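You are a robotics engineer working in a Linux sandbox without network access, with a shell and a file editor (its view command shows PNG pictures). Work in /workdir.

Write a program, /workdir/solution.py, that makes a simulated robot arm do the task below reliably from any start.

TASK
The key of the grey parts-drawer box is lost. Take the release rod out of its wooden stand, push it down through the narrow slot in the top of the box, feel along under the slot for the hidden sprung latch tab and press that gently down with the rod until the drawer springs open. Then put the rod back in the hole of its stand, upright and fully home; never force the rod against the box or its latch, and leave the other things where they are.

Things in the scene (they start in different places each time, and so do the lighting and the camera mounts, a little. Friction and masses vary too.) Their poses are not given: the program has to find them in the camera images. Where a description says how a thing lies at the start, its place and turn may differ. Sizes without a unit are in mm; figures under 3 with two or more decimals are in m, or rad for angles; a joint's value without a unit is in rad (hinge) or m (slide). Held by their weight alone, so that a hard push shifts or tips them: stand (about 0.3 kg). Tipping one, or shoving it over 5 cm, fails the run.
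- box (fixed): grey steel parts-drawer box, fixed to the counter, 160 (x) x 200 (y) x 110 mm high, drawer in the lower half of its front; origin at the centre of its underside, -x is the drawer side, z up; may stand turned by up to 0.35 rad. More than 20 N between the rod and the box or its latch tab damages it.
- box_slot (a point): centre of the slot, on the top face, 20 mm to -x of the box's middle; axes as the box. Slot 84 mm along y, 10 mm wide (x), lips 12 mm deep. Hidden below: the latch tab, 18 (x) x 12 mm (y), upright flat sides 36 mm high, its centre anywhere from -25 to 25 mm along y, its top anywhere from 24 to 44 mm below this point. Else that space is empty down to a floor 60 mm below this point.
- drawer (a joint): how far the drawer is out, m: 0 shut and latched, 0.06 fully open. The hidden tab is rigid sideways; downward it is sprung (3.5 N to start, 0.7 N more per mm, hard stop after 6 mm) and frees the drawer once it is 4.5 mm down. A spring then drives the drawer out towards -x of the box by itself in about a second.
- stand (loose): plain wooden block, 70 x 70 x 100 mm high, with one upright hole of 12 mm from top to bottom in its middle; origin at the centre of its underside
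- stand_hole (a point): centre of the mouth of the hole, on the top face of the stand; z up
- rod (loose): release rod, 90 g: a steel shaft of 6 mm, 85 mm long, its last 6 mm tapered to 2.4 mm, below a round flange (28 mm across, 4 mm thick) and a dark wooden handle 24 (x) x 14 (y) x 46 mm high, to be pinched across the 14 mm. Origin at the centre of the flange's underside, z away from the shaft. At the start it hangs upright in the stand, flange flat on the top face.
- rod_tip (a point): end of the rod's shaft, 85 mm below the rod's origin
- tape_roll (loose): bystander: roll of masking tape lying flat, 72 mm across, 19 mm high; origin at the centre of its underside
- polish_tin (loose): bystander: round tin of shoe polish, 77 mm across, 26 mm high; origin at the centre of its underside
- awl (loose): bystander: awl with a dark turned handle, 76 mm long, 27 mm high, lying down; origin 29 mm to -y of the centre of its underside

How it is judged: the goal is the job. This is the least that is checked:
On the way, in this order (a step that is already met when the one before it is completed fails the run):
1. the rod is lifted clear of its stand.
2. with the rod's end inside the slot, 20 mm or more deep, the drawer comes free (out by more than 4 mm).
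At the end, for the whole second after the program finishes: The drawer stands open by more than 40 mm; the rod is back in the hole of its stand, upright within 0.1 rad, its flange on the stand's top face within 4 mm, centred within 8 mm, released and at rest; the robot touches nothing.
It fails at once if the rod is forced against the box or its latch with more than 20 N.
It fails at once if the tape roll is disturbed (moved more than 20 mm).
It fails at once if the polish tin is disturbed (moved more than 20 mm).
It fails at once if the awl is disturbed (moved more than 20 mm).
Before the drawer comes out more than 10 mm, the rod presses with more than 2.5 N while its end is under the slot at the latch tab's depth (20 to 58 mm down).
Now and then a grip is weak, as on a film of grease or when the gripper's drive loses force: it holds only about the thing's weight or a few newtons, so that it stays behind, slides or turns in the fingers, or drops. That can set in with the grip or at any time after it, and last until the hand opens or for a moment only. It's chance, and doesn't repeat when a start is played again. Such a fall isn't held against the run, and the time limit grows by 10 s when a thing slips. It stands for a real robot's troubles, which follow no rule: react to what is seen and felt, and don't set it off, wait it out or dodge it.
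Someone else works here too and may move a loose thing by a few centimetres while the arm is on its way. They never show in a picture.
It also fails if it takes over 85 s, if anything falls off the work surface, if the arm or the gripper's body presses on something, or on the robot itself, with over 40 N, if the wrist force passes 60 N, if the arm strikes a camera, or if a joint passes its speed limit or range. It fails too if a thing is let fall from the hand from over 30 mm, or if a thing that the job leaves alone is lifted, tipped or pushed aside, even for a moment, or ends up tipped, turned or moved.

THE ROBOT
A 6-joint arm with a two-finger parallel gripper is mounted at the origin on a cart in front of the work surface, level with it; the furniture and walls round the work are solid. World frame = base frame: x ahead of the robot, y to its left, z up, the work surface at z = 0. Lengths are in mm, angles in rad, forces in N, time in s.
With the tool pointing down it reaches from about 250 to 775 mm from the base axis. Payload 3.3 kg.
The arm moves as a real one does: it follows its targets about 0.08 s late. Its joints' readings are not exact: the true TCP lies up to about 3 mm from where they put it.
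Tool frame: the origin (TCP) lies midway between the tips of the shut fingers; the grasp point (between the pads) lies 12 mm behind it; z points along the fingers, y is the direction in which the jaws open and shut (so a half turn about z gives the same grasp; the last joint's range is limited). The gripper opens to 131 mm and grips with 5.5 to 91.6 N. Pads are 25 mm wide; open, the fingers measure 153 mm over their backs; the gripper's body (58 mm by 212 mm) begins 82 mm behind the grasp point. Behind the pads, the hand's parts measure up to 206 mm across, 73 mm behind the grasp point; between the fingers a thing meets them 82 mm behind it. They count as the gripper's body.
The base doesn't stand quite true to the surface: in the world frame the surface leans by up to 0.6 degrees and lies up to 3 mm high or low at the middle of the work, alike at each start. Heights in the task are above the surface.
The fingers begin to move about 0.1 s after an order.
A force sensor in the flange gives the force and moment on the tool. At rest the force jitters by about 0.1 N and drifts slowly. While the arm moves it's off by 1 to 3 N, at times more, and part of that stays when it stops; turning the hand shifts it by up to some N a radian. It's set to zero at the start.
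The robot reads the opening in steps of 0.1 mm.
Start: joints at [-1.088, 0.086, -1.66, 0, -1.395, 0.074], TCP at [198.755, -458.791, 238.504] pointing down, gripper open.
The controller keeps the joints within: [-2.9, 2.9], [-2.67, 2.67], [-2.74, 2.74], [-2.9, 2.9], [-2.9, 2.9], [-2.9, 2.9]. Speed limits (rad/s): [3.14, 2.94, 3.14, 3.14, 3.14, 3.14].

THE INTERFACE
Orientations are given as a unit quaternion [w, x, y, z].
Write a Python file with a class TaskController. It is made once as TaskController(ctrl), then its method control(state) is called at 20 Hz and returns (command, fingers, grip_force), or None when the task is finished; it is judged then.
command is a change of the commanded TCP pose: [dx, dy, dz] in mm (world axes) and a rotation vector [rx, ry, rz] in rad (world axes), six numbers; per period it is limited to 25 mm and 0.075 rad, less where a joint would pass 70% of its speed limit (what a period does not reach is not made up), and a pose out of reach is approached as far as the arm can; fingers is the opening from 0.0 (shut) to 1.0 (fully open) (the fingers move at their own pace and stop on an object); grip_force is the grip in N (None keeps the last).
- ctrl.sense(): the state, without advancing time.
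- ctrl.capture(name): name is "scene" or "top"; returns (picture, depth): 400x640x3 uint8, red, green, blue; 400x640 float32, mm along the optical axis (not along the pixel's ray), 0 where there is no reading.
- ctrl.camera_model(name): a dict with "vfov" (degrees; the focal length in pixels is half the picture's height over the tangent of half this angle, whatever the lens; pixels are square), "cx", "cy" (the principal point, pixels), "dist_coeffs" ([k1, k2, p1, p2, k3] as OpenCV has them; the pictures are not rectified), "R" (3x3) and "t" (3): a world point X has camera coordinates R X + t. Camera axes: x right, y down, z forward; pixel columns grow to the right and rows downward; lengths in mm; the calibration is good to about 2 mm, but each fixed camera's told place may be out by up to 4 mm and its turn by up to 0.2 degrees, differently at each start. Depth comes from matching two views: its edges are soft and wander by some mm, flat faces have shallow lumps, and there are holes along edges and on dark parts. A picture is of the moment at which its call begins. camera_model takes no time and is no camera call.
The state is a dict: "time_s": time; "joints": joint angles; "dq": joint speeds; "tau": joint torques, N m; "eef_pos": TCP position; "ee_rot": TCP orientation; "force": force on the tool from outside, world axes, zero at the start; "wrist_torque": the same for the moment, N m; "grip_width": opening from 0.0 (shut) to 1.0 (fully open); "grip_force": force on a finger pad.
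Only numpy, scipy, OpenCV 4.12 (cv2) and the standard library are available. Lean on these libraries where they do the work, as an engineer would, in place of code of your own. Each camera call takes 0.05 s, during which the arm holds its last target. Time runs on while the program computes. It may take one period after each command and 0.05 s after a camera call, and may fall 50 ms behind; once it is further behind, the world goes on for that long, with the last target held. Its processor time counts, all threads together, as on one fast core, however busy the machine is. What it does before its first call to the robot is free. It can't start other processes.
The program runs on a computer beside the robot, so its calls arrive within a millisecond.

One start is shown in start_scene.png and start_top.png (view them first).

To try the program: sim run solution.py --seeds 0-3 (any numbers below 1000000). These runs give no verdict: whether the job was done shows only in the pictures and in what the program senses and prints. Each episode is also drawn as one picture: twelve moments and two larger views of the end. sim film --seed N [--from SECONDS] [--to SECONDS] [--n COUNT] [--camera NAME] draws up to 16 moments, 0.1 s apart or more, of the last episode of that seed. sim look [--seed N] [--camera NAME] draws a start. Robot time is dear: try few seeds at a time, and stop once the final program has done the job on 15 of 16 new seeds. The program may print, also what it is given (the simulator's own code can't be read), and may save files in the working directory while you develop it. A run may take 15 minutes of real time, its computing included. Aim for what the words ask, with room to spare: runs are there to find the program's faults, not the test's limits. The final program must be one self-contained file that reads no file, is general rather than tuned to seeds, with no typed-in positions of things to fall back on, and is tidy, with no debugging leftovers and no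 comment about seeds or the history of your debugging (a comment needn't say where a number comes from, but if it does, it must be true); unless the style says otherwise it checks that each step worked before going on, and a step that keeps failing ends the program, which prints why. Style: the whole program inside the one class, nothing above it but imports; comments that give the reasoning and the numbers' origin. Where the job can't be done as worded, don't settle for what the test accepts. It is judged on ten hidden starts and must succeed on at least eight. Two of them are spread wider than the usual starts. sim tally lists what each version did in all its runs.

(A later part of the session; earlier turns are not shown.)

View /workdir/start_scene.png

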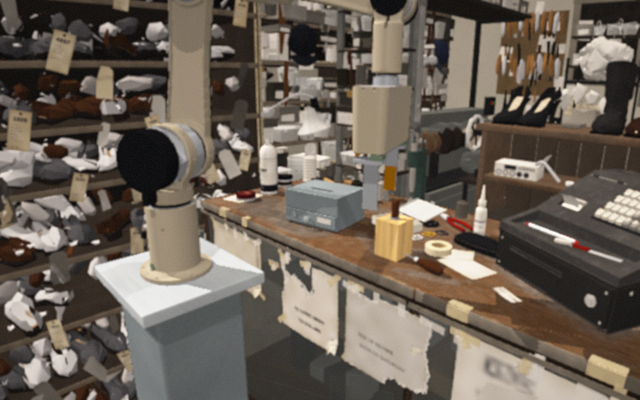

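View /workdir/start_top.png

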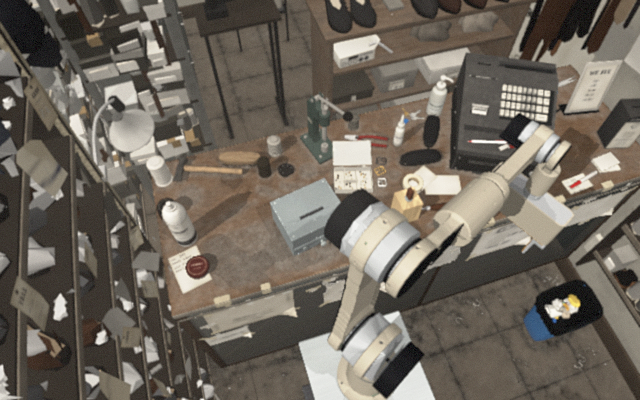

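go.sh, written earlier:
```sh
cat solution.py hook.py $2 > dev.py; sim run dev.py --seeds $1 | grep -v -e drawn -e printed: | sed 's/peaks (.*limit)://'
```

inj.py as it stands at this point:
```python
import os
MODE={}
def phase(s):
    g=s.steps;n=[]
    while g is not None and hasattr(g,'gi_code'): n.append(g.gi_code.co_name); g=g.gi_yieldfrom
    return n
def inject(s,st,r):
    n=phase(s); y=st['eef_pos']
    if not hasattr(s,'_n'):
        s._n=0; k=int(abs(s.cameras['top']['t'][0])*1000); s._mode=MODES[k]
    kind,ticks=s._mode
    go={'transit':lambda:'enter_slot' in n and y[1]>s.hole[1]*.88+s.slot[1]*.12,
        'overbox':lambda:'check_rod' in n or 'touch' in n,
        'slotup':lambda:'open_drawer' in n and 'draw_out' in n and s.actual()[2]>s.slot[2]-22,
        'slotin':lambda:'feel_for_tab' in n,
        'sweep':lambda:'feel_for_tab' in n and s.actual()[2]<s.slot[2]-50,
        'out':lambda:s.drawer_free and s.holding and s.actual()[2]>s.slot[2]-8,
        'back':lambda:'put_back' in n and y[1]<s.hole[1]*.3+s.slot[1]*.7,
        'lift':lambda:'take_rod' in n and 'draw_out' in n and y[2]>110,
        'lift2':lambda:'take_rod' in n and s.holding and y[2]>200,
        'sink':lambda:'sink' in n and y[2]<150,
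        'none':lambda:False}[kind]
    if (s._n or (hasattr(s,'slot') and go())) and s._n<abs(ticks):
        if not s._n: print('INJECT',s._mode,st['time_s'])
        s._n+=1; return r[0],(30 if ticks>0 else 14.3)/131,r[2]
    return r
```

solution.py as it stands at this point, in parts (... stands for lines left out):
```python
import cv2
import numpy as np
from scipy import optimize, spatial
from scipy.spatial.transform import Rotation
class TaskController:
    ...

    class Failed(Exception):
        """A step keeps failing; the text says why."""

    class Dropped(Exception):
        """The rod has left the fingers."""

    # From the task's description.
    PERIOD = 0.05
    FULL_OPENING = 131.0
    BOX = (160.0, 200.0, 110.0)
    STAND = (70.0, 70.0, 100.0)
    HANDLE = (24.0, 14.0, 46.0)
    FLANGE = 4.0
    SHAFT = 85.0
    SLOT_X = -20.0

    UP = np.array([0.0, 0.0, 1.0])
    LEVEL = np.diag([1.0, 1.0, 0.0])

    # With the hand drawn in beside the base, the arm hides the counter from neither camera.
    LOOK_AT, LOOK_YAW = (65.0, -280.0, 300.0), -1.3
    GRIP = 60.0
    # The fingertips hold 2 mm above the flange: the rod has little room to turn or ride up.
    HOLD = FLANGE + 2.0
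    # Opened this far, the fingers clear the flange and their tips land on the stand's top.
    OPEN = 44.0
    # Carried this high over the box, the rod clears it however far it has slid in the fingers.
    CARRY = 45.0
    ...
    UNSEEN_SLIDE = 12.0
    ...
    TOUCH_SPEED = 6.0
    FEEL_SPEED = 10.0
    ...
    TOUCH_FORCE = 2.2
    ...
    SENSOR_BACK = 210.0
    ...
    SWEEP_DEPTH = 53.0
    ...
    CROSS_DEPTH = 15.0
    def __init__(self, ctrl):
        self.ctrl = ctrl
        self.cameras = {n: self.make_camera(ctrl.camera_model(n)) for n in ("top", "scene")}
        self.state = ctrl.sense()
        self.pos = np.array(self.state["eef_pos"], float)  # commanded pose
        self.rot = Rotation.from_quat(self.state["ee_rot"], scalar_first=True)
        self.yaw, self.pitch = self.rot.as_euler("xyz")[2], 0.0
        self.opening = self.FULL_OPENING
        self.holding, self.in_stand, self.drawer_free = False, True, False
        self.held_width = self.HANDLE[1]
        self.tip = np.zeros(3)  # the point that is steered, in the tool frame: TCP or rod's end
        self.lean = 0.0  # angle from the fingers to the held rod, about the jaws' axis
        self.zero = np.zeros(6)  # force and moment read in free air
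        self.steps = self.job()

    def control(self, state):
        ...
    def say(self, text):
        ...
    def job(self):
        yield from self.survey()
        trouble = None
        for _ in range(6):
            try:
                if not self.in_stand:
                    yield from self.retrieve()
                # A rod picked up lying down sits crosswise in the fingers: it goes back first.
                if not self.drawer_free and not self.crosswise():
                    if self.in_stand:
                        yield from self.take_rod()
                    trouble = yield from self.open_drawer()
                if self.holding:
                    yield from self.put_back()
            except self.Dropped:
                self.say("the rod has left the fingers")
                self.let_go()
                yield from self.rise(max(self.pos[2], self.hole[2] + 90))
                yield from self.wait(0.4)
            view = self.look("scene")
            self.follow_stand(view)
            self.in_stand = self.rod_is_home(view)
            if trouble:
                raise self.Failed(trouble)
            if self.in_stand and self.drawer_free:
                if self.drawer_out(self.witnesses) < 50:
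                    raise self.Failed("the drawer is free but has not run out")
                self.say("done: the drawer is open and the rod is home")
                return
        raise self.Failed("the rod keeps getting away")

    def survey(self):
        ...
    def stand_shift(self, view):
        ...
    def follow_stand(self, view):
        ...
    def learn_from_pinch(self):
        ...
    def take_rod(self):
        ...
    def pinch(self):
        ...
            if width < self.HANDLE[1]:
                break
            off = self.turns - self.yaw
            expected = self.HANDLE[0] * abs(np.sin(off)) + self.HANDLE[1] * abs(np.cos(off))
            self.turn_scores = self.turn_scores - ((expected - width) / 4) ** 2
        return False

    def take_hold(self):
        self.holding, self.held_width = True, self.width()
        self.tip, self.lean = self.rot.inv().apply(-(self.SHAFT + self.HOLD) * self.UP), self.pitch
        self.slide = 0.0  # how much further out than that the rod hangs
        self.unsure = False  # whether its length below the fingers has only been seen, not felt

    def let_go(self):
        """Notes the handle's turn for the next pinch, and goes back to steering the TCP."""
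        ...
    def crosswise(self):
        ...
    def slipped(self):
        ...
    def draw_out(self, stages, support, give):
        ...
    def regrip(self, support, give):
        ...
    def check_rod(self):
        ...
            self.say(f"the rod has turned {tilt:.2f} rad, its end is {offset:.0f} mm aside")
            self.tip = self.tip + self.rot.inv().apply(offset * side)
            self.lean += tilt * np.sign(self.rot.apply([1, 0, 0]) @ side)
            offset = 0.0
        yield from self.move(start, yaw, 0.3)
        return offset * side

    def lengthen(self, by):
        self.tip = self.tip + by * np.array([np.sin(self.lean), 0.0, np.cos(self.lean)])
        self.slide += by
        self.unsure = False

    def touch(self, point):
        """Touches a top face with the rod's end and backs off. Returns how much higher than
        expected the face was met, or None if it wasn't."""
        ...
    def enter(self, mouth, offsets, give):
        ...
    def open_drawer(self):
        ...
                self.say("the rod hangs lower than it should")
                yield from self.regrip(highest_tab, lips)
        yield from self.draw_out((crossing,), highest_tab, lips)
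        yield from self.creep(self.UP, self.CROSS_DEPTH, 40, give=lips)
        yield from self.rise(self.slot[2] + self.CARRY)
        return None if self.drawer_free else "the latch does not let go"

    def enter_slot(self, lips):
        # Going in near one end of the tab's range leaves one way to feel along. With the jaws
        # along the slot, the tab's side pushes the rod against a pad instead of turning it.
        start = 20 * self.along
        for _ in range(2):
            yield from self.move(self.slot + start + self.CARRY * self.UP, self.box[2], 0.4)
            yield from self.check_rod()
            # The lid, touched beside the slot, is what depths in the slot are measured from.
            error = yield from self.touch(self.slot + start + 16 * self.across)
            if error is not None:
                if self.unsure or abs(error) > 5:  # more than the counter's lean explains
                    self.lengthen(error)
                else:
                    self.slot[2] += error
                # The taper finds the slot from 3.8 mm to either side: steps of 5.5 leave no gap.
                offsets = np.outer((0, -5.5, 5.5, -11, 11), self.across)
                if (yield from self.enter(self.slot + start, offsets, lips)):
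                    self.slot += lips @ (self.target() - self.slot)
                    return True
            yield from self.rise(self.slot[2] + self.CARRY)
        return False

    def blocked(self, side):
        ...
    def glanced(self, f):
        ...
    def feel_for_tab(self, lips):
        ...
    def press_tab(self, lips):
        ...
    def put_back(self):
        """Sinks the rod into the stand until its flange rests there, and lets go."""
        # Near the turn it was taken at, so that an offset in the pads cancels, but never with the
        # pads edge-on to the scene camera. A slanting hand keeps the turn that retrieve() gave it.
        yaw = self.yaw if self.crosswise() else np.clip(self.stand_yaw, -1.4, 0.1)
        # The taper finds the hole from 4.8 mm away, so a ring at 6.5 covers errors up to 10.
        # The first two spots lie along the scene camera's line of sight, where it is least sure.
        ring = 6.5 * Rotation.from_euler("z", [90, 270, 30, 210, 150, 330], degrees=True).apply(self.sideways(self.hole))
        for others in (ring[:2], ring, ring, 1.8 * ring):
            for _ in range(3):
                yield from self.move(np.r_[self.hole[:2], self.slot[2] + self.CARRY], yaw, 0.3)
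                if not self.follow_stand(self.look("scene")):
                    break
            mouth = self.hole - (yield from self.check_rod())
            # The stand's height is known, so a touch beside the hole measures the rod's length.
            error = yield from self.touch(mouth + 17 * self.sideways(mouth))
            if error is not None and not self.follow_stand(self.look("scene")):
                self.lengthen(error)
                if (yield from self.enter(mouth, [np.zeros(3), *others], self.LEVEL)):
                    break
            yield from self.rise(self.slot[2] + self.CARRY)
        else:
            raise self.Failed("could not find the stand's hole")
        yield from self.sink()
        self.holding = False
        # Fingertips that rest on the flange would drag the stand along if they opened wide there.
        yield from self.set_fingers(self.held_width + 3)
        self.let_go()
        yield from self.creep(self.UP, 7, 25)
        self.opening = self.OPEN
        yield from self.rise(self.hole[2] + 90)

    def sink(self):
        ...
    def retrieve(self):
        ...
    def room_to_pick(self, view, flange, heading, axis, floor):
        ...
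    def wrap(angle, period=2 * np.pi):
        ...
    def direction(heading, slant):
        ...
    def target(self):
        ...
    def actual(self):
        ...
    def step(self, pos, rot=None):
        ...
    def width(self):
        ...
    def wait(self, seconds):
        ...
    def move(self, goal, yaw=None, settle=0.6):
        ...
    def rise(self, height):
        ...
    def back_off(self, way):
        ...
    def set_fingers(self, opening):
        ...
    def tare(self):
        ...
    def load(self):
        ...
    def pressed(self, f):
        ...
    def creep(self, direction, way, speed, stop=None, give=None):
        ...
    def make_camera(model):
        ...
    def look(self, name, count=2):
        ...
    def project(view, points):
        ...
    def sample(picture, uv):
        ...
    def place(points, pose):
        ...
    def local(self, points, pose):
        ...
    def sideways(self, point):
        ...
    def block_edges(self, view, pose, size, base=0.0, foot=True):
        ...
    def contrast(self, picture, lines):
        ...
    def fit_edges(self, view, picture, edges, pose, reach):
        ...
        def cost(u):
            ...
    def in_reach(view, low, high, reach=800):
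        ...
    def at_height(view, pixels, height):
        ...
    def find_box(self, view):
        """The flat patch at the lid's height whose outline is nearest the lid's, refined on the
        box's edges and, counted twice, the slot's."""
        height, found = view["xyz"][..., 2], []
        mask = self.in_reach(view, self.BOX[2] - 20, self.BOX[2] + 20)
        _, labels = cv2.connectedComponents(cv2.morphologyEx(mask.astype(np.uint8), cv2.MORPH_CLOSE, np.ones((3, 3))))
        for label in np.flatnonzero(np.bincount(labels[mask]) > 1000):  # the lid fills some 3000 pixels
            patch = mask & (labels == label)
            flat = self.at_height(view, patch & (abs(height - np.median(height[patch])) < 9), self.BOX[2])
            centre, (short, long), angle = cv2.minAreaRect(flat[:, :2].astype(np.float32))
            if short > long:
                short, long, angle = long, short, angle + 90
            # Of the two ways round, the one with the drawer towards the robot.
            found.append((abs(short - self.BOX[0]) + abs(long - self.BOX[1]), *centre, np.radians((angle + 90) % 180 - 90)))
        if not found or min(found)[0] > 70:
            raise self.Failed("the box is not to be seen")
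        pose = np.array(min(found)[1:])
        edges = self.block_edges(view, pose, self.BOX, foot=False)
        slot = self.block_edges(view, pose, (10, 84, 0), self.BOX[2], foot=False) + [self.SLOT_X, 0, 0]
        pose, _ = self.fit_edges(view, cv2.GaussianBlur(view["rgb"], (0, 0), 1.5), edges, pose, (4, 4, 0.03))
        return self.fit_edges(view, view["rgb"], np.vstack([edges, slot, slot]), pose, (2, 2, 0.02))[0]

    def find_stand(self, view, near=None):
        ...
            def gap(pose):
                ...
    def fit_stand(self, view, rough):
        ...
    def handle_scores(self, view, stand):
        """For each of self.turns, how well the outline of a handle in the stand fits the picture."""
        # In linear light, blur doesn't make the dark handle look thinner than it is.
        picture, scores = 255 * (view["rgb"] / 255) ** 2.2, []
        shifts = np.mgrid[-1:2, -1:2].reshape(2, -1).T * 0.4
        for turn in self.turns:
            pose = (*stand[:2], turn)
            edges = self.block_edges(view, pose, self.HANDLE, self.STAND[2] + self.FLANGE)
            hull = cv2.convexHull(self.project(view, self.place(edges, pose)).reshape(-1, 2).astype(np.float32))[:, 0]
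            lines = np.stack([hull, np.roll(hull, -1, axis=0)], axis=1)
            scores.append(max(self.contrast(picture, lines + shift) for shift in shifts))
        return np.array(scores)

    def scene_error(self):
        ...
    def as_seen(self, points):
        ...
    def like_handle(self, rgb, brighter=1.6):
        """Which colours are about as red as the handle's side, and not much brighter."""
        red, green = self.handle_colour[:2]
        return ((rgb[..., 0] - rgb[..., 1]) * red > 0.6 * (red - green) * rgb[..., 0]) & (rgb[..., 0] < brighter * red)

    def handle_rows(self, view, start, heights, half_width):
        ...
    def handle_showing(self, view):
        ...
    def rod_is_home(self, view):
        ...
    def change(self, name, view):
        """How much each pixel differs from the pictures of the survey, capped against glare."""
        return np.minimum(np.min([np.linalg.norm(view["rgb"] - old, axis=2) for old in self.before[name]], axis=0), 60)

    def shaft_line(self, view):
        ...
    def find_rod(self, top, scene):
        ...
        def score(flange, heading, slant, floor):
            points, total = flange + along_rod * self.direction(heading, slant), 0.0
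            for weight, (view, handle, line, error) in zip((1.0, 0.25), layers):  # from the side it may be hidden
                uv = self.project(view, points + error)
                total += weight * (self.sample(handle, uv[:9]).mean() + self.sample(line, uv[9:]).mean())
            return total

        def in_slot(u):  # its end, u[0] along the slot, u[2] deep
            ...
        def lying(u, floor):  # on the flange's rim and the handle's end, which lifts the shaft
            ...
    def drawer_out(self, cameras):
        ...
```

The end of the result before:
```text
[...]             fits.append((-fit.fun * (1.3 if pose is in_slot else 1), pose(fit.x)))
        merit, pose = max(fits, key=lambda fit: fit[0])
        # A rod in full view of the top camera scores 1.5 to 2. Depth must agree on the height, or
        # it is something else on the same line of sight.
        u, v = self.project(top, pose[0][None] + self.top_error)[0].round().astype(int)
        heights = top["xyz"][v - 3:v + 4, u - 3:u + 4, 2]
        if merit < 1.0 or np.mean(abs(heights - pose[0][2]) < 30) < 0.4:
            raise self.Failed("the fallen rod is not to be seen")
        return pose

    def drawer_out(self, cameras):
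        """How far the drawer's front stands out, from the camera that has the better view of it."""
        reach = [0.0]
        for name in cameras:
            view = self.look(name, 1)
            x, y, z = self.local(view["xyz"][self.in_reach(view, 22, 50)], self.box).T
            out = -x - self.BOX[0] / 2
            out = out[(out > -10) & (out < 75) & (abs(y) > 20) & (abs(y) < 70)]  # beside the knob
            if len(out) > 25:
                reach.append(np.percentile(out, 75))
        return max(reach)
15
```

```bash
cd /workdir; python3 - <<'E'
import pickle,glob,numpy as np,cv2
from solution import TaskController as T
v=T.__new__(T)
class C:
    def capture(s,n): return s.q.pop(0)
v.ctrl=C();P=[]
for f in glob.glob('data/r*.pkl'):
    log,pics,m,a=pickle.load(open(f,'rb'));P.append((a['hole'],a['box']))
v.cameras={n:v.make_camera(m[n]) for n in m};v.ctrl.q=[pics[2][2][0],pics[3][2][0]];w=v.look('top')
im=cv2.resize(w['rgb'][...,::-1].astype(np.uint8),None,fx=2.5,fy=2.5)
H=np.array([p[0] for p in P]);B=np.array([p[1] for p in P]);print(H.min(0),H.max(0),B.min(0),B.max(0))
def sq(c,sx,sy,z,col): cv2.polylines(im,[(v.project(w,np.array([[c[0]+a*sx,c[1]+b*sy,z] for a,b in((1,1),(1,-1),(-1,-1),(-1,1))],float))*2.5).astype(np.int32)],True,col)
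for h,b in P: sq(h,35,35,100,(0,255,255)); sq(b,80,100,110,(255,255,0))
sq((370,-370),35,35,100,(0,0,255));sq((430,260),80,100,110,(0,0,255));sq((430,60),80,100,110,(0,0,255))
cv2.imwrite('z.png',im)
E
```

View /workdir/z.png

```text
[ 395.15721522 -325.66670254   97.75904405] [527.30317965 -85.12443894  98.20458562] [ 4.59277282e+02  9.96811844e+00 -3.35381987e-01] [5.91051903e+02 2.13198963e+02 3.16039091e-01]
```

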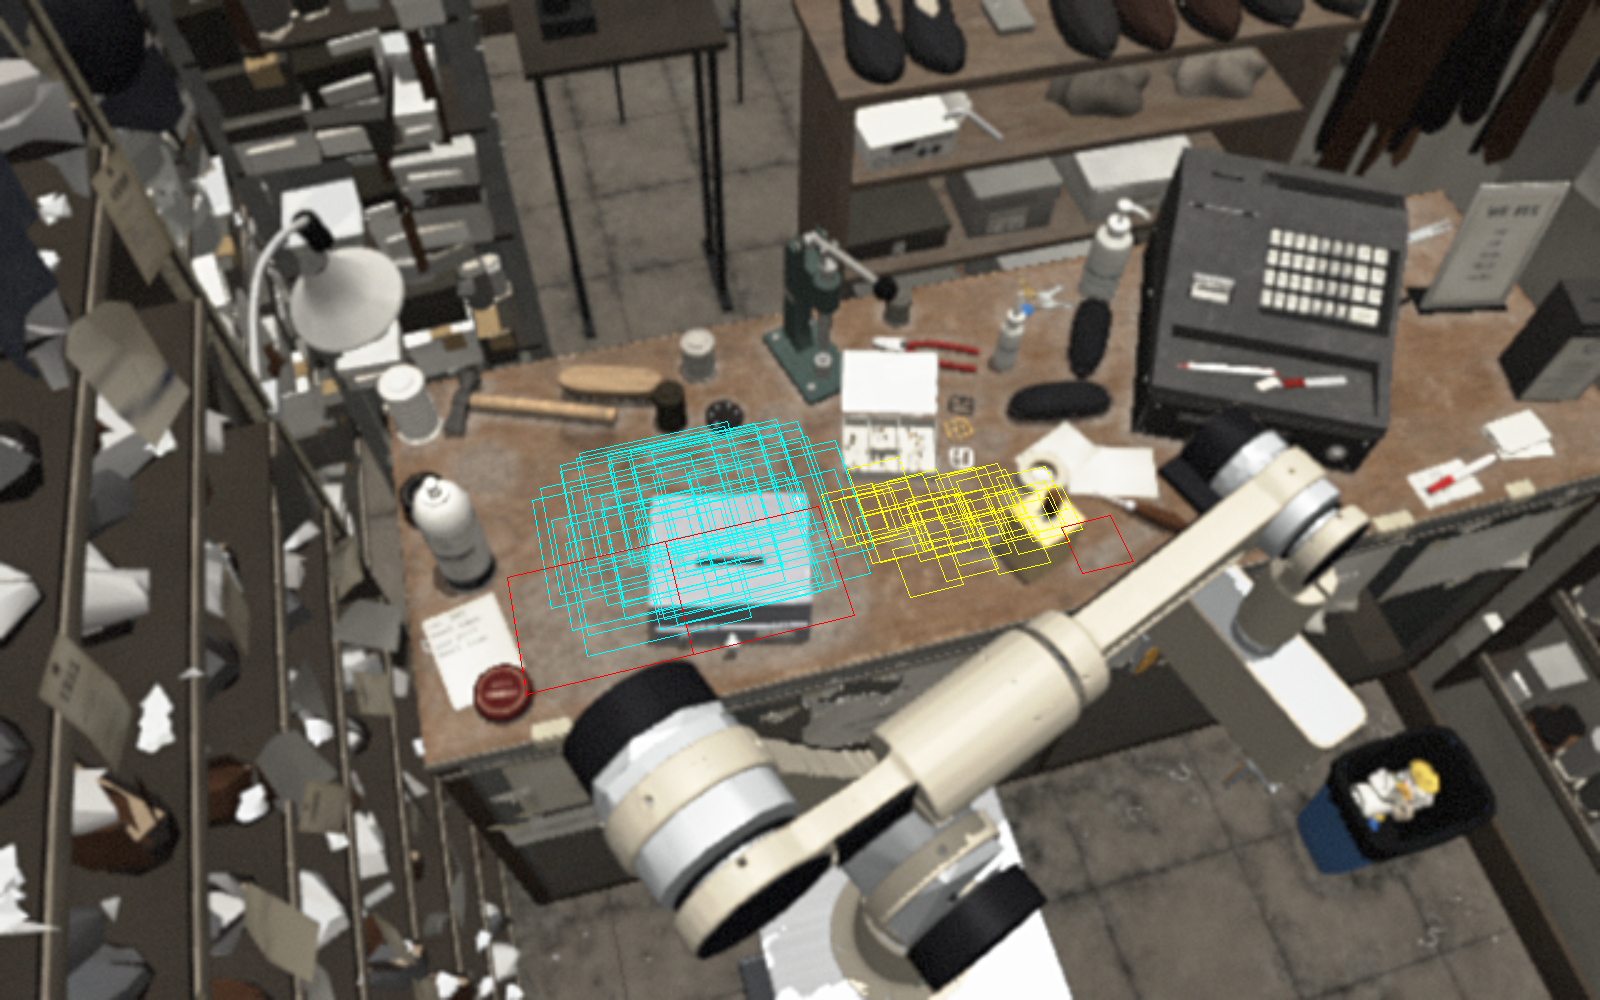

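```bash
cd /workdir; python3 - <<'E'
s=open('solution.py').read()
def R(a,b):
    global s
    assert s.count(a)==1,(a,s.count(a))
    s=s.replace(a,b)
R("(65.0, -280.0, 300.0)","(45.0, -284.0, 300.0)")
R("    # From the task's description.\n","    # From the task's description.\n")
R("""        self.slide = 0.0  # how much further out than that the rod hangs
        self.unsure = False  # whether its length below the fingers has only been seen, not felt
""","        self.slide, self.unsure = 0.0, False\n")
R("""        self.zero = np.zeros(6)  # force and moment read in free air
""","""        self.slide = 0.0  # how much further out the rod hangs than in a fresh grip
        self.showing = 0.0  # the same, as the last look at the grip had it
        self.unsure = False  # whether the rod's length has only been seen, not felt
        self.zero = np.zeros(6)  # force and moment read in free air
        self.felt, self.touched = np.zeros(3), self.pos  # force and place where creep() ended
""")
R("""        _, labels = cv2.connectedComponents(cv2.morphologyEx(mask.astype(np.uint8), cv2.MORPH_CLOSE, np.ones((3, 3))))
""","""        closed = cv2.morphologyEx(mask.astype(np.uint8), cv2.MORPH_CLOSE, np.ones((3, 3)))
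        _, labels = cv2.connectedComponents(closed)
""")
R("""            found.append((abs(short - self.BOX[0]) + abs(long - self.BOX[1]), *centre, np.radians((angle + 90) % 180 - 90)))
""","""            yaw = self.wrap(np.radians(angle), np.pi)
            found.append((abs(short - self.BOX[0]) + abs(long - self.BOX[1]), *centre, yaw))
""")
R("""            hull = cv2.convexHull(self.project(view, self.place(edges, pose)).reshape(-1, 2).astype(np.float32))[:, 0]
""","""            corners = self.project(view, self.place(edges, pose)).reshape(-1, 2)
            hull = cv2.convexHull(corners.astype(np.float32))[:, 0]
""")
R("""        return ((rgb[..., 0] - rgb[..., 1]) * red > 0.6 * (red - green) * rgb[..., 0]) & (rgb[..., 0] < brighter * red)
""","""        reddish = (rgb[..., 0] - rgb[..., 1]) * red > 0.6 * (red - green) * rgb[..., 0]
        return reddish & (rgb[..., 0] < brighter * red)
""")
R("""        return np.minimum(np.min([np.linalg.norm(view["rgb"] - old, axis=2) for old in self.before[name]], axis=0), 60)
""","""        differences = [np.linalg.norm(view["rgb"] - old, axis=2) for old in self.before[name]]
        return np.minimum(np.min(differences, axis=0), 60)
""")
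R("""            for weight, (view, handle, line, error) in zip((1.0, 0.25), layers):  # from the side it may be hidden
""","""            # The scene camera counts for less, as the box or the stand may hide the rod from it.
            for weight, (view, handle, line, error) in zip((1.0, 0.25), layers):
""")
R("""        ring = 6.5 * Rotation.from_euler("z", [90, 270, 30, 210, 150, 330], degrees=True).apply(self.sideways(self.hole))
""","""        bearings = Rotation.from_euler("z", [90, 270, 30, 210, 150, 330], degrees=True)
        ring = 6.5 * bearings.apply(self.sideways(self.hole))
""")
R("""                    trouble = yield from self.open_drawer()
""","""                    trouble = yield from self.open_drawer()
""")
R("""            if trouble:
                raise""","""            if trouble:
                raise""")
R("""    def take_hold(self):
""","""    def take_hold(self):
        \"\"\"From here on the end of the rod, freshly pinched and upright, is what is steered.\"\"\"
""")
R("""    def lengthen(self, by):
""","""    def lengthen(self, by):
        \"\"\"Corrects how far the rod reaches out of the fingers.\"\"\"
""")
R("""    def enter_slot(self, lips):
""","""    def enter_slot(self, lips):
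        \"\"\"Brings the rod's end into the slot; tells whether it went in.\"\"\"
""")
open('solution.py','w').write(s)
E
awk 'length>112{print NR": "$0}' solution.py; sed -n 305,700p solution.py
cat > i2.py <<'E'
exec(open('inj.py').read().split('def inject')[0]) if 0 else None
def inject(s,st,r):
    g=s.steps;n=[]
    while g is not None and hasattr(g,'gi_code'): n.append(g.gi_code.co_name); g=g.gi_yieldfrom
    for tag,c,d in (('_a','take_rod' in n,(25,-20)),('_b','put_back' in n,(-20,-28))):
        if c and not hasattr(s,tag):
            setattr(s,tag,1);print('FAKE MOVE',d)
            for p in (s.hole,s.stand_rough,s.stand_seen): p[:2]+=d
    return r
E
sh go.sh 38-39 i2.py
```

```text
384:             if (yield from self.creep(np.sign(way) * self.along, abs(way), 15, self.blocked(np.sign(way)), lips)):
496:                 way = self.target()[2] - height - max(self.handle_showing(self.look("scene", 1)) - self.slide, 0)
596:         return self.state["eef_pos"] + Rotation.from_quat(self.state["ee_rot"], scalar_first=True).apply(self.tip)
851:                 pose, score = self.fit_edges(view, picture, self.block_edges(view, pose, self.STAND), pose, reach)
914:         ridge = cv2.resize(cv2.GaussianBlur(ridge, (0, 0), 0.7), None, fx=2, fy=2, interpolation=cv2.INTER_CUBIC)
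929:             handle = cv2.GaussianBlur(np.minimum(3 * change, 1) * self.like_handle(view["rgb"], 2.6), (0, 0), 1.0)
965:                                     options=dict(initial_simplex=start + 3 * np.eye(4, 3), xatol=0.1, fatol=0.001))
        # three times, a third of a pixel apart.
        start, yaw, lines = self.target(), self.yaw, []
        facing = yaw + self.wrap(np.arctan2(side[1], side[0]) - yaw, np.pi)
        for aside in range(3):
            yield from self.move(start + aside * side, facing, 0.3)
            lines.append(self.shaft_line(self.look("scene", 1)))
        offset, tilt = np.mean(lines, axis=0)
        if abs(tilt) > 0.04 or self.unsure:
            self.say(f"the rod has turned {tilt:.2f} rad, its end is {offset:.0f} mm aside")
            self.tip = self.tip + self.rot.inv().apply(offset * side)
            self.lean += tilt * np.sign(self.rot.apply([1, 0, 0]) @ side)
            offset = 0.0
        yield from self.move(start, yaw, 0.3)
        return offset * side

    def lengthen(self, by):
        """Corrects how far the rod reaches out of the fingers."""
        self.tip = self.tip + by * np.array([np.sin(self.lean), 0.0, np.cos(self.lean)])
        self.slide += by
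        self.unsure = False

    def touch(self, point):
        """Touches a top face with the rod's end and backs off. Returns how much higher than
        expected the face was met, or None if it wasn't."""
        yield from self.move(point + self.UNSEEN_SLIDE * self.UP, settle=0.2)
        yield from self.tare()
        # In a weak grip the rod rides up to the flange before the touch is felt.
        if not (yield from self.creep(-self.UP, 28 + max(self.slide, 0), self.TOUCH_SPEED, self.pressed)):
            self.say("the rod's end meets no face where one was seen")
            return None
        error = self.touched[2] - point[2]
        yield from self.rise(self.touched[2] + 3)
        return error

    def enter(self, mouth, offsets, give):
        """Tries spots round a mouth until the rod's tapered end goes in; tells whether it did."""
        offsets = list(offsets)
        for _ in range(len(offsets) + 2):
            offset = offsets.pop(0)
            yield from self.move(mouth + offset + 3 * self.UP, settle=0.4)
            if not (yield from self.creep(-self.UP, 10, self.TOUCH_SPEED, self.pressed, give)):
                return True
            self.say("the rod's end is on the rim")
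            push = give @ self.felt
            if np.linalg.norm(push) > 0.55 * self.felt[2]:
                # The taper is on the edge, which pushes it towards the opening.
                offsets.insert(0, offset + 3 * push / np.linalg.norm(push))
            yield from self.rise(max(mouth[2], self.touched[2]) + 3)
            if not offsets:
                break
        return False

    # ------------------------------------------------------------------ the latch

    def open_drawer(self):
        """Finds the tab by touch and presses it until the drawer is seen to come out. Ends with
        the rod above the box, ready to be put back, and returns what went wrong, if anything."""
        lips = np.outer(self.across, self.across)
        if not (yield from self.enter_slot(lips)):
            return "could not find the slot"
        # A camera that sees something in front of the shut drawer is no witness to its opening.
        self.witnesses = [name for name in self.cameras if self.drawer_out([name]) < 18]
        highest_tab, crossing = self.slot[2] - 24, self.slot[2] - self.CROSS_DEPTH
        if self.slipped():
            yield from self.regrip(highest_tab, lips)
        for _ in range(5):
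            side = yield from self.feel_for_tab(lips)
            if side == 0:
                side = yield from self.press_tab(lips)
                if self.drawer_free:
                    break
            spot = self.actual() @ self.along
            if side:
                # The tab's middle is 9 mm (its half width and the shaft's) from a touch on its
                # side, less the half millimetre by which the arm gives.
                spot += 8.5 * side
                yield from self.creep(-side * self.along, 2.5, self.FEEL_SPEED, give=lips)
            yield from self.draw_out((crossing - 19, crossing), highest_tab, lips)
            way = spot - self.target() @ self.along
            if (yield from self.creep(np.sign(way) * self.along, abs(way), 15, self.blocked(np.sign(way)), lips)):
                self.say("the rod hangs lower than it should")
                yield from self.regrip(highest_tab, lips)
        yield from self.draw_out((crossing,), highest_tab, lips)
        yield from self.creep(self.UP, self.CROSS_DEPTH, 40, give=lips)
        yield from self.rise(self.slot[2] + self.CARRY)
        return None if self.drawer_free else "the latch does not let go"

    def enter_slot(self, lips):
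        """Brings the rod's end into the slot; tells whether it went in."""
        # Going in near one end of the tab's range leaves one way to feel along. With the jaws
        # along the slot, the tab's side pushes the rod against a pad instead of turning it.
        start = 20 * self.along
        for _ in range(2):
            yield from self.move(self.slot + start + self.CARRY * self.UP, self.box[2], 0.4)
            yield from self.check_rod()
            # The lid, touched beside the slot, is what depths in the slot are measured from.
            error = yield from self.touch(self.slot + start + 16 * self.across)
            if error is not None:
                if self.unsure or abs(error) > 5:  # more than the counter's lean explains
                    self.lengthen(error)
                else:
                    self.slot[2] += error
                # The taper finds the slot from 3.8 mm to either side: steps of 5.5 leave no gap.
                offsets = np.outer((0, -5.5, 5.5, -11, 11), self.across)
                if (yield from self.enter(self.slot + start, offsets, lips)):
                    self.slot += lips @ (self.target() - self.slot)
                    return True
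            yield from self.rise(self.slot[2] + self.CARRY)
        return False

    def blocked(self, side):
        """A test for the tab's side, met going along the slot; rubbing on a lip doesn't count."""
        return lambda f: -side * f @ self.along > 0.6 + 0.7 * abs(f @ self.across)

    def glanced(self, f):
        """Whether the taper is on the tab's edge: on its top the force is nearly vertical."""
        return abs(f @ self.along) > 0.7 + 0.45 * max(f[2], 0) + 0.7 * abs(f @ self.across)

    def feel_for_tab(self, lips):
        """Goes down, then along. Returns 0 on top of the tab, +1 or -1 for the side of the rod
        that it is on, or None if it was not met."""
        way = self.target()[2] - self.slot[2] + self.SWEEP_DEPTH
        if way < 0:
            yield from self.creep(self.UP, -way, self.FEEL_SPEED, give=lips)
        elif (yield from self.creep(-self.UP, way, self.FEEL_SPEED,
                                    lambda f: self.pressed(f) or self.glanced(f), lips)):
            self.say(f"met the tab {self.slot[2] - self.touched[2]:.0f} mm down")
            return -np.sign(self.felt @ self.along) if self.glanced(self.felt) else 0
        # The rod meets the tab within 16 mm of the middle, and the slot's ends at 39 mm.
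        for side in (-1, 1):
            way = 28 + side * (self.slot - self.target()) @ self.along
            if (yield from self.creep(side * self.along, way, 14, self.blocked(side), lips)):
                self.say(f"met the tab's side {(self.touched - self.slot) @ self.along:.0f} mm along")
                return side
        self.say("met no tab")
        return None

    def press_tab(self, lips):
        """Presses until the drawer comes out. If the rod slips off, returns the tab's side."""
        # The tab lets go at 4.5 mm and 6.7 N, plus friction, and stops at 6 mm; the arm gives
        # about 1.3 mm. The further steps allow for the rod riding up to the flange.
        for way in (6.2, 1.0, 1.0, 1.0):
            stopped = yield from self.creep(-self.UP, way, 4, lambda f: f[2] > 11 or self.glanced(f), lips)
            yield from self.wait(0.4)
            self.drawer_free = self.drawer_out(self.witnesses) > 22
            if self.drawer_free:
                self.say(f"the drawer is free, at {self.felt[2]:.1f} N")
            if stopped or self.drawer_free:
                break
        return -np.sign(self.felt @ self.along) if self.glanced(self.felt) else 0

    # ------------------------------------------------------------------ putting the rod back

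    def put_back(self):
        """Sinks the rod into the stand until its flange rests there, and lets go."""
        # Near the turn it was taken at, so that an offset in the pads cancels, but never with the
        # pads edge-on to the scene camera. A slanting hand keeps the turn that retrieve() gave it.
        yaw = self.yaw if self.crosswise() else np.clip(self.stand_yaw, -1.4, 0.1)
        # The taper finds the hole from 4.8 mm away, so a ring at 6.5 covers errors up to 10.
        # The first two spots lie along the scene camera's line of sight, where it is least sure.
        bearings = Rotation.from_euler("z", [90, 270, 30, 210, 150, 330], degrees=True)
        ring = 6.5 * bearings.apply(self.sideways(self.hole))
        for others in (ring[:2], ring, ring, 1.8 * ring):
            for _ in range(3):
                yield from self.move(np.r_[self.hole[:2], self.slot[2] + self.CARRY], yaw, 0.3)
                if not self.follow_stand(self.look("scene")):
                    break
            mouth = self.hole - (yield from self.check_rod())
            # The stand's height is known, so a touch beside the hole measures the rod's length.
            error = yield from self.touch(mouth + 17 * self.sideways(mouth))
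            if error is not None and not self.follow_stand(self.look("scene")):
                self.lengthen(error)
                if (yield from self.enter(mouth, [np.zeros(3), *others], self.LEVEL)):
                    break
            yield from self.rise(self.slot[2] + self.CARRY)
        else:
            raise self.Failed("could not find the stand's hole")
        yield from self.sink()
        self.holding = False
        # Fingertips that rest on the flange would drag the stand along if they opened wide there.
        yield from self.set_fingers(self.held_width + 3)
        self.let_go()
        yield from self.creep(self.UP, 7, 25)
        self.opening = self.OPEN
        yield from self.rise(self.hole[2] + 90)

    def sink(self):
        """Lowers the rod, yielding sideways so as not to tip the stand, until the flange lands."""
        home = self.hole[2] - self.SHAFT
        for _ in range(3):
            for height, speed in ((home + 40, 40), (home + 4, 30), (home - 6, self.TOUCH_SPEED)):
                way = self.target()[2] - height - max(self.handle_showing(self.look("scene", 1)) - self.slide, 0)
                if way > 0 and (yield from self.creep(-self.UP, way, speed, lambda f: f[2] > 3, self.LEVEL)):
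                    break
            # A rod that has slid on the way down is home that much sooner.
            short = self.actual()[2] - home - max(self.handle_showing(self.look("scene")) - self.slide, 0)
            if short < self.UNSEEN_SLIDE:
                return
            self.say(f"the rod sticks {short:.0f} mm short of home")
            yield from self.back_off(4)
        raise self.Failed("the rod sticks in the stand")

    # ------------------------------------------------------------------ a dropped rod

    def retrieve(self):
        """Picks the rod up from where it fell: leaning in the slot, or lying on the lid or counter."""
        self.opening = self.OPEN
        yield from self.rise(max(self.pos[2], 230))
        yield from self.move(self.LOOK_AT, self.LOOK_YAW, 0.2)
        top, scene = self.look("top"), self.look("scene")
        self.in_stand = self.rod_is_home(scene)  # a second opinion, without the hand's shadow
        if self.in_stand:
            return
        flange, heading, slant, floor = self.find_rod(top, scene)
        self.say(f"the rod is at {flange.round()}, {slant:.1f} rad from upright")
        axis, in_slot, steep = self.direction(heading, slant), slant < np.pi / 2, slant < 0.9
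        # The jaws close level. The hand comes along the rod as far as there is room for it.
        if steep:
            tilt, goal = slant, flange - (self.HOLD + 3) * axis
        else:
            tilt, goal = self.room_to_pick(top, flange, heading, axis, floor)
        # Of the two turns that give this grasp, the one well within the last joint's range.
        flip = abs(self.wrap(heading + np.pi)) < 2.0
        yaw, self.lean = (self.wrap(heading + np.pi), tilt) if flip else (self.wrap(heading), -tilt)
        yield from self.move(np.r_[goal[:2], 240], yaw, 0)
        if steep:
            yield from self.move(goal - 55 * axis, settle=0.3)
            yield from self.tare()
            yield from self.creep(axis, 55, 20, lambda f: np.linalg.norm(f) > 3)
        else:
            # The fingertips find the surface, then pinch just above it.
            yield from self.move(goal + 18 * self.UP, settle=0.3)
            yield from self.tare()
            yield from self.creep(-self.UP, 28, 10, lambda f: f[2] > 3)
            flange[2] += self.touched[2] - goal[2]
            yield from self.back_off(1.5)
        if (yield from self.set_fingers(0.0)) < self.HANDLE[1] - 2:
            raise self.Dropped
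        self.take_hold()
        self.tip = self.rot.inv().apply(flange + self.SHAFT * axis - self.state["eef_pos"]) * [1, 0, 1]
        self.slide = (flange - self.state["eef_pos"]) @ axis - self.HOLD
        self.unsure = True
        if in_slot:  # lengthwise, as its end may be hooked under the lid
            yield from self.creep(-axis, 75, 40, give=np.outer(self.across, self.across))
        yield from self.rise(self.slot[2] + self.CARRY)
        self.lean = (tilt - slant) if flip else (slant - tilt)
        if self.crosswise():
            # The slanting hand keeps to the robot's side of the stand, its pads facing the camera.
            side = self.sideways(self.hole)
            yaw = np.arctan2(side[1], side[0]) + (0 if flip else np.pi)
        yield from self.move(self.target(), yaw, 0)

    def room_to_pick(self, view, flange, heading, axis, floor):
        """A tilt of the hand at which it meets nothing on its way down, and the TCP's place."""
        handle = flange - (self.FLANGE + self.HANDLE[2] / 2) * axis
        points = view["xyz"][self.in_reach(view, -20, 350, 1000)]
        distance = np.linalg.norm(points[:, :2] - handle[:2], axis=1)
        points = points + (floor - np.median(points[distance < 50, 2])) * self.UP  # depth's bias
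        points = points[(distance > 28) & (distance < 420) & (points[:, 2] > floor + 17)]
        # Depth wears edges away, so the stand, which a brush would shift, is added in full.
        top_face = np.c_[np.mgrid[-40:41:5, -40:41:5].reshape(2, -1).T, np.full(17 * 17, self.STAND[2])]
        points = np.vstack([points, self.place(top_face, (*self.hole[:2], self.stand_seen[2]))])
        points = np.vstack([points - drop * self.UP for drop in range(0, 200, 25)])  # solid below
        for tilt in np.radians([60, 50, 40, 30, 20]):
            # The pads' low corner, 12.5 mm from the TCP, comes down beside the handle's middle.
            goal = np.r_[handle[:2], floor] + 12.5 * self.direction(heading, tilt + np.pi / 2)
            x, y, z = abs(Rotation.from_euler("yxz", [tilt, np.pi, heading]).inv().apply(points - goal)).T
            behind = (points - goal) @ self.direction(heading, tilt) < 0
            fingers = (x < 12.5 + 6) & (y < self.OPEN / 2 + 11 + 6) & (z < 85)
            body = (x < 29 + 9) & (y < 106 + 9) & (z > 85 - 9) & (z < 400)
            if (behind & (fingers | body) & (points[:, 2] > floor)).sum() < 12:  # stray depth pixels
                return tilt, goal
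        raise self.Failed("the rod has fallen where the hand has no room to pick it up")

    # ------------------------------------------------------------------ motion and touch

    @staticmethod
    def wrap(angle, period=2 * np.pi):
        return (angle + period / 2) % period - period / 2

    @staticmethod
    def direction(heading, slant):
        """The unit vector that is slant away from straight down, towards heading."""
        return np.array([np.cos(heading) * np.sin(slant), np.sin(heading) * np.sin(slant), -np.cos(slant)])

    def target(self):
        """Where the steered point is commanded to be."""
        return self.pos + self.rot.apply(self.tip)

    def actual(self):
        """Where the joints say it is."""
        return self.state["eef_pos"] + Rotation.from_quat(self.state["ee_rot"], scalar_first=True).apply(self.tip)

    def step(self, pos, rot=None):
        """One period. Every move passes here, so this is where the grip is watched."""
        rot = self.rot if rot is None else rot
        command = np.r_[pos - self.pos, (rot * self.rot.inv()).as_rotvec()]
        self.pos, self.rot = pos, rot
        yield command
        if self.holding and self.width() < self.HANDLE[1] - 4:
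            raise self.Dropped

    def width(self):
        return self.state["grip_width"] * self.FULL_OPENING

    def wait(self, seconds):
        for _ in range(round(seconds / self.PERIOD)):
            yield from self.step(self.pos)

    def move(self, goal, yaw=None, settle=0.6):
        """A smooth move of the steered point through free space. Given a yaw, the hand turns to
        it, and tilts so that the rod is upright."""
        start, angles = self.target(), np.array([self.pitch, self.yaw])
        way = np.asarray(goal) - start
        turn = np.zeros(2) if yaw is None else np.array([self.lean, yaw]) - angles
        length = np.linalg.norm(way)
        # At most 450 mm/s, 1500 mm/s^2 and 1.3 rad/s: within the limits of a command.
        seconds = max(1.5 * length / 450, np.sqrt(6 * length / 1500), 1.5 * np.linalg.norm(turn) / 1.3)
        count = int(seconds / self.PERIOD) + 1
        for u in np.arange(1, count + 1) / count:
            u = u * u * (3 - 2 * u)
            self.pitch, self.yaw = angles + u * turn
            rot = Rotation.from_euler("yxz", [-self.pitch, np.pi, self.yaw])
            yield from self.step(start + u * way - rot.apply(self.tip), rot)
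        # Joint friction leaves the arm some millimetres behind for a moment.
        for _ in range(round(settle / self.PERIOD)):
            yield from self.step(self.pos)
            if np.linalg.norm(self.pos - self.state["eef_pos"]) < 0.9 and abs(self.state["dq"]).max() < 0.02:
                break

    def rise(self, height):
        yield from self.move(np.r_[self.target()[:2], height], settle=0.15)

    def back_off(self, way):
        """Rises a little from a touch. Joint friction would swallow so short a move, so it goes
        on until the joints have made it; the arm coasts the last 0.7 mm."""
        goal = self.actual()[2] + way - 0.7
        yield from self.creep(self.UP, way + 6, 8, lambda _: self.touched[2] > goal)

    def set_fingers(self, opening):
        self.opening = opening
        yield from self.wait(0.45)
        return self.width()

    def tare(self):
        readings = []
        for _ in range(6):
            yield from self.step(self.pos)
            readings.append(np.r_[self.state["force"], self.state["wrist_torque"]])
        self.zero = np.mean(readings[1:], axis=0)

    def load(self):
        """The force on the steered point. Its level part is taken from the moment, which at this
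        lever is about ten times quieter than the force reading."""
        reading = np.r_[self.state["force"], self.state["wrist_torque"]] - self.zero
        x, y, z = self.rot.apply(self.tip + [0, 0, self.SENSOR_BACK]) / 1000
        up, mx, my = reading[2:5]
        return np.array([(my + x * up) / z, (y * up - mx) / z, up])

    def pressed(self, f):
        return f[2] > self.TOUCH_FORCE

    def creep(self, direction, way, speed, stop=None, give=None):
        """A straight move that ends early, returning True, once stop(force) holds. In the
        directions onto which the matrix give projects, the rod yields to what it rubs on."""
        gone, pace, resting = 0.0, 0.0, 0
        while resting < 3:  # the arm is two periods behind
            # 150 mm/s^2 keeps the hand's inertia out of the force reading.
            pace = min(speed, pace + 150 * self.PERIOD, np.sqrt(300 * max(way - gone, 0)))
            advance = min(pace * self.PERIOD, way - gone)
            gone += advance
            resting += advance < 1e-6
            shift = advance * direction
            if give is not None:
                f = self.load()
                push = np.linalg.norm(give @ f)
                # Pressing down bends the arm, which gives up to 0.3 of that force sideways, and
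                # a slanting hand mixes the force reading's noise in.
                if push > 0.3 + 0.35 * max(f[2] - 1, 0) + 0.6 * abs(np.sin(self.pitch)):
                    shift = shift + 0.2 * give @ f / push
            yield from self.step(self.pos + shift)
            self.felt, self.touched = self.load(), self.actual()
            if stop is not None and stop(self.felt):
                # Take back the lead that the target has on the arm.
                yield from self.step(self.pos + direction * ((self.touched - self.target()) @ direction))
                return True
        return False

    # ------------------------------------------------------------------ vision

    @staticmethod
    def make_camera(model):
        f = 200 / np.tan(np.radians(model["vfov"]) / 2)
        K = np.array([[f, 0, model["cx"]], [0, f, model["cy"]], [0, 0, 1]])
        R, t, dist = (np.array(model[key], float) for key in ("R", "t", "dist_coeffs"))
        pixels = np.mgrid[:400, :640][::-1].reshape(2, -1).T.astype(float)
seed 38: ran (44.24 s, 0.39 s of it while the program computed)
   {'wrist_N': 7.96, 'joint_speed': 0.36}
      1.5 s  slot at [555. 167. 110.], stand's hole at [ 521. -107.  100.]
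    FAKE MOVE (25, -20)
      4.1 s  the stand has moved by [-25.  19.]
     24.3 s  met the tab 43 mm down
     26.4 s  the drawer is free, at 7.2 N
    FAKE MOVE (-20, -28)
     30.5 s  the stand has moved by [19. 27.]
     42.7 s  done: the drawer is open and the rod is home
    log 135885
seed 39: ran (50.56 s, 0.66 s of it while the program computed)
   {'wrist_N': 8.4, 'joint_speed': 0.31}
      1.7 s  slot at [578.  82. 110.], stand's hole at [ 490. -263.  100.]
    FAKE MOVE (25, -20)
      4.0 s  the stand has moved by [-26.  20.]
     26.1 s  met the tab's side 13 mm along
     30.7 s  met the tab 28 mm down
     32.8 s  the drawer is free, at 7.0 N
    FAKE MOVE (-20, -28)
     36.7 s  the stand has moved by [20. 28.]
     49.0 s  done: the drawer is open and the rod is home
    log 146172
2 run
```

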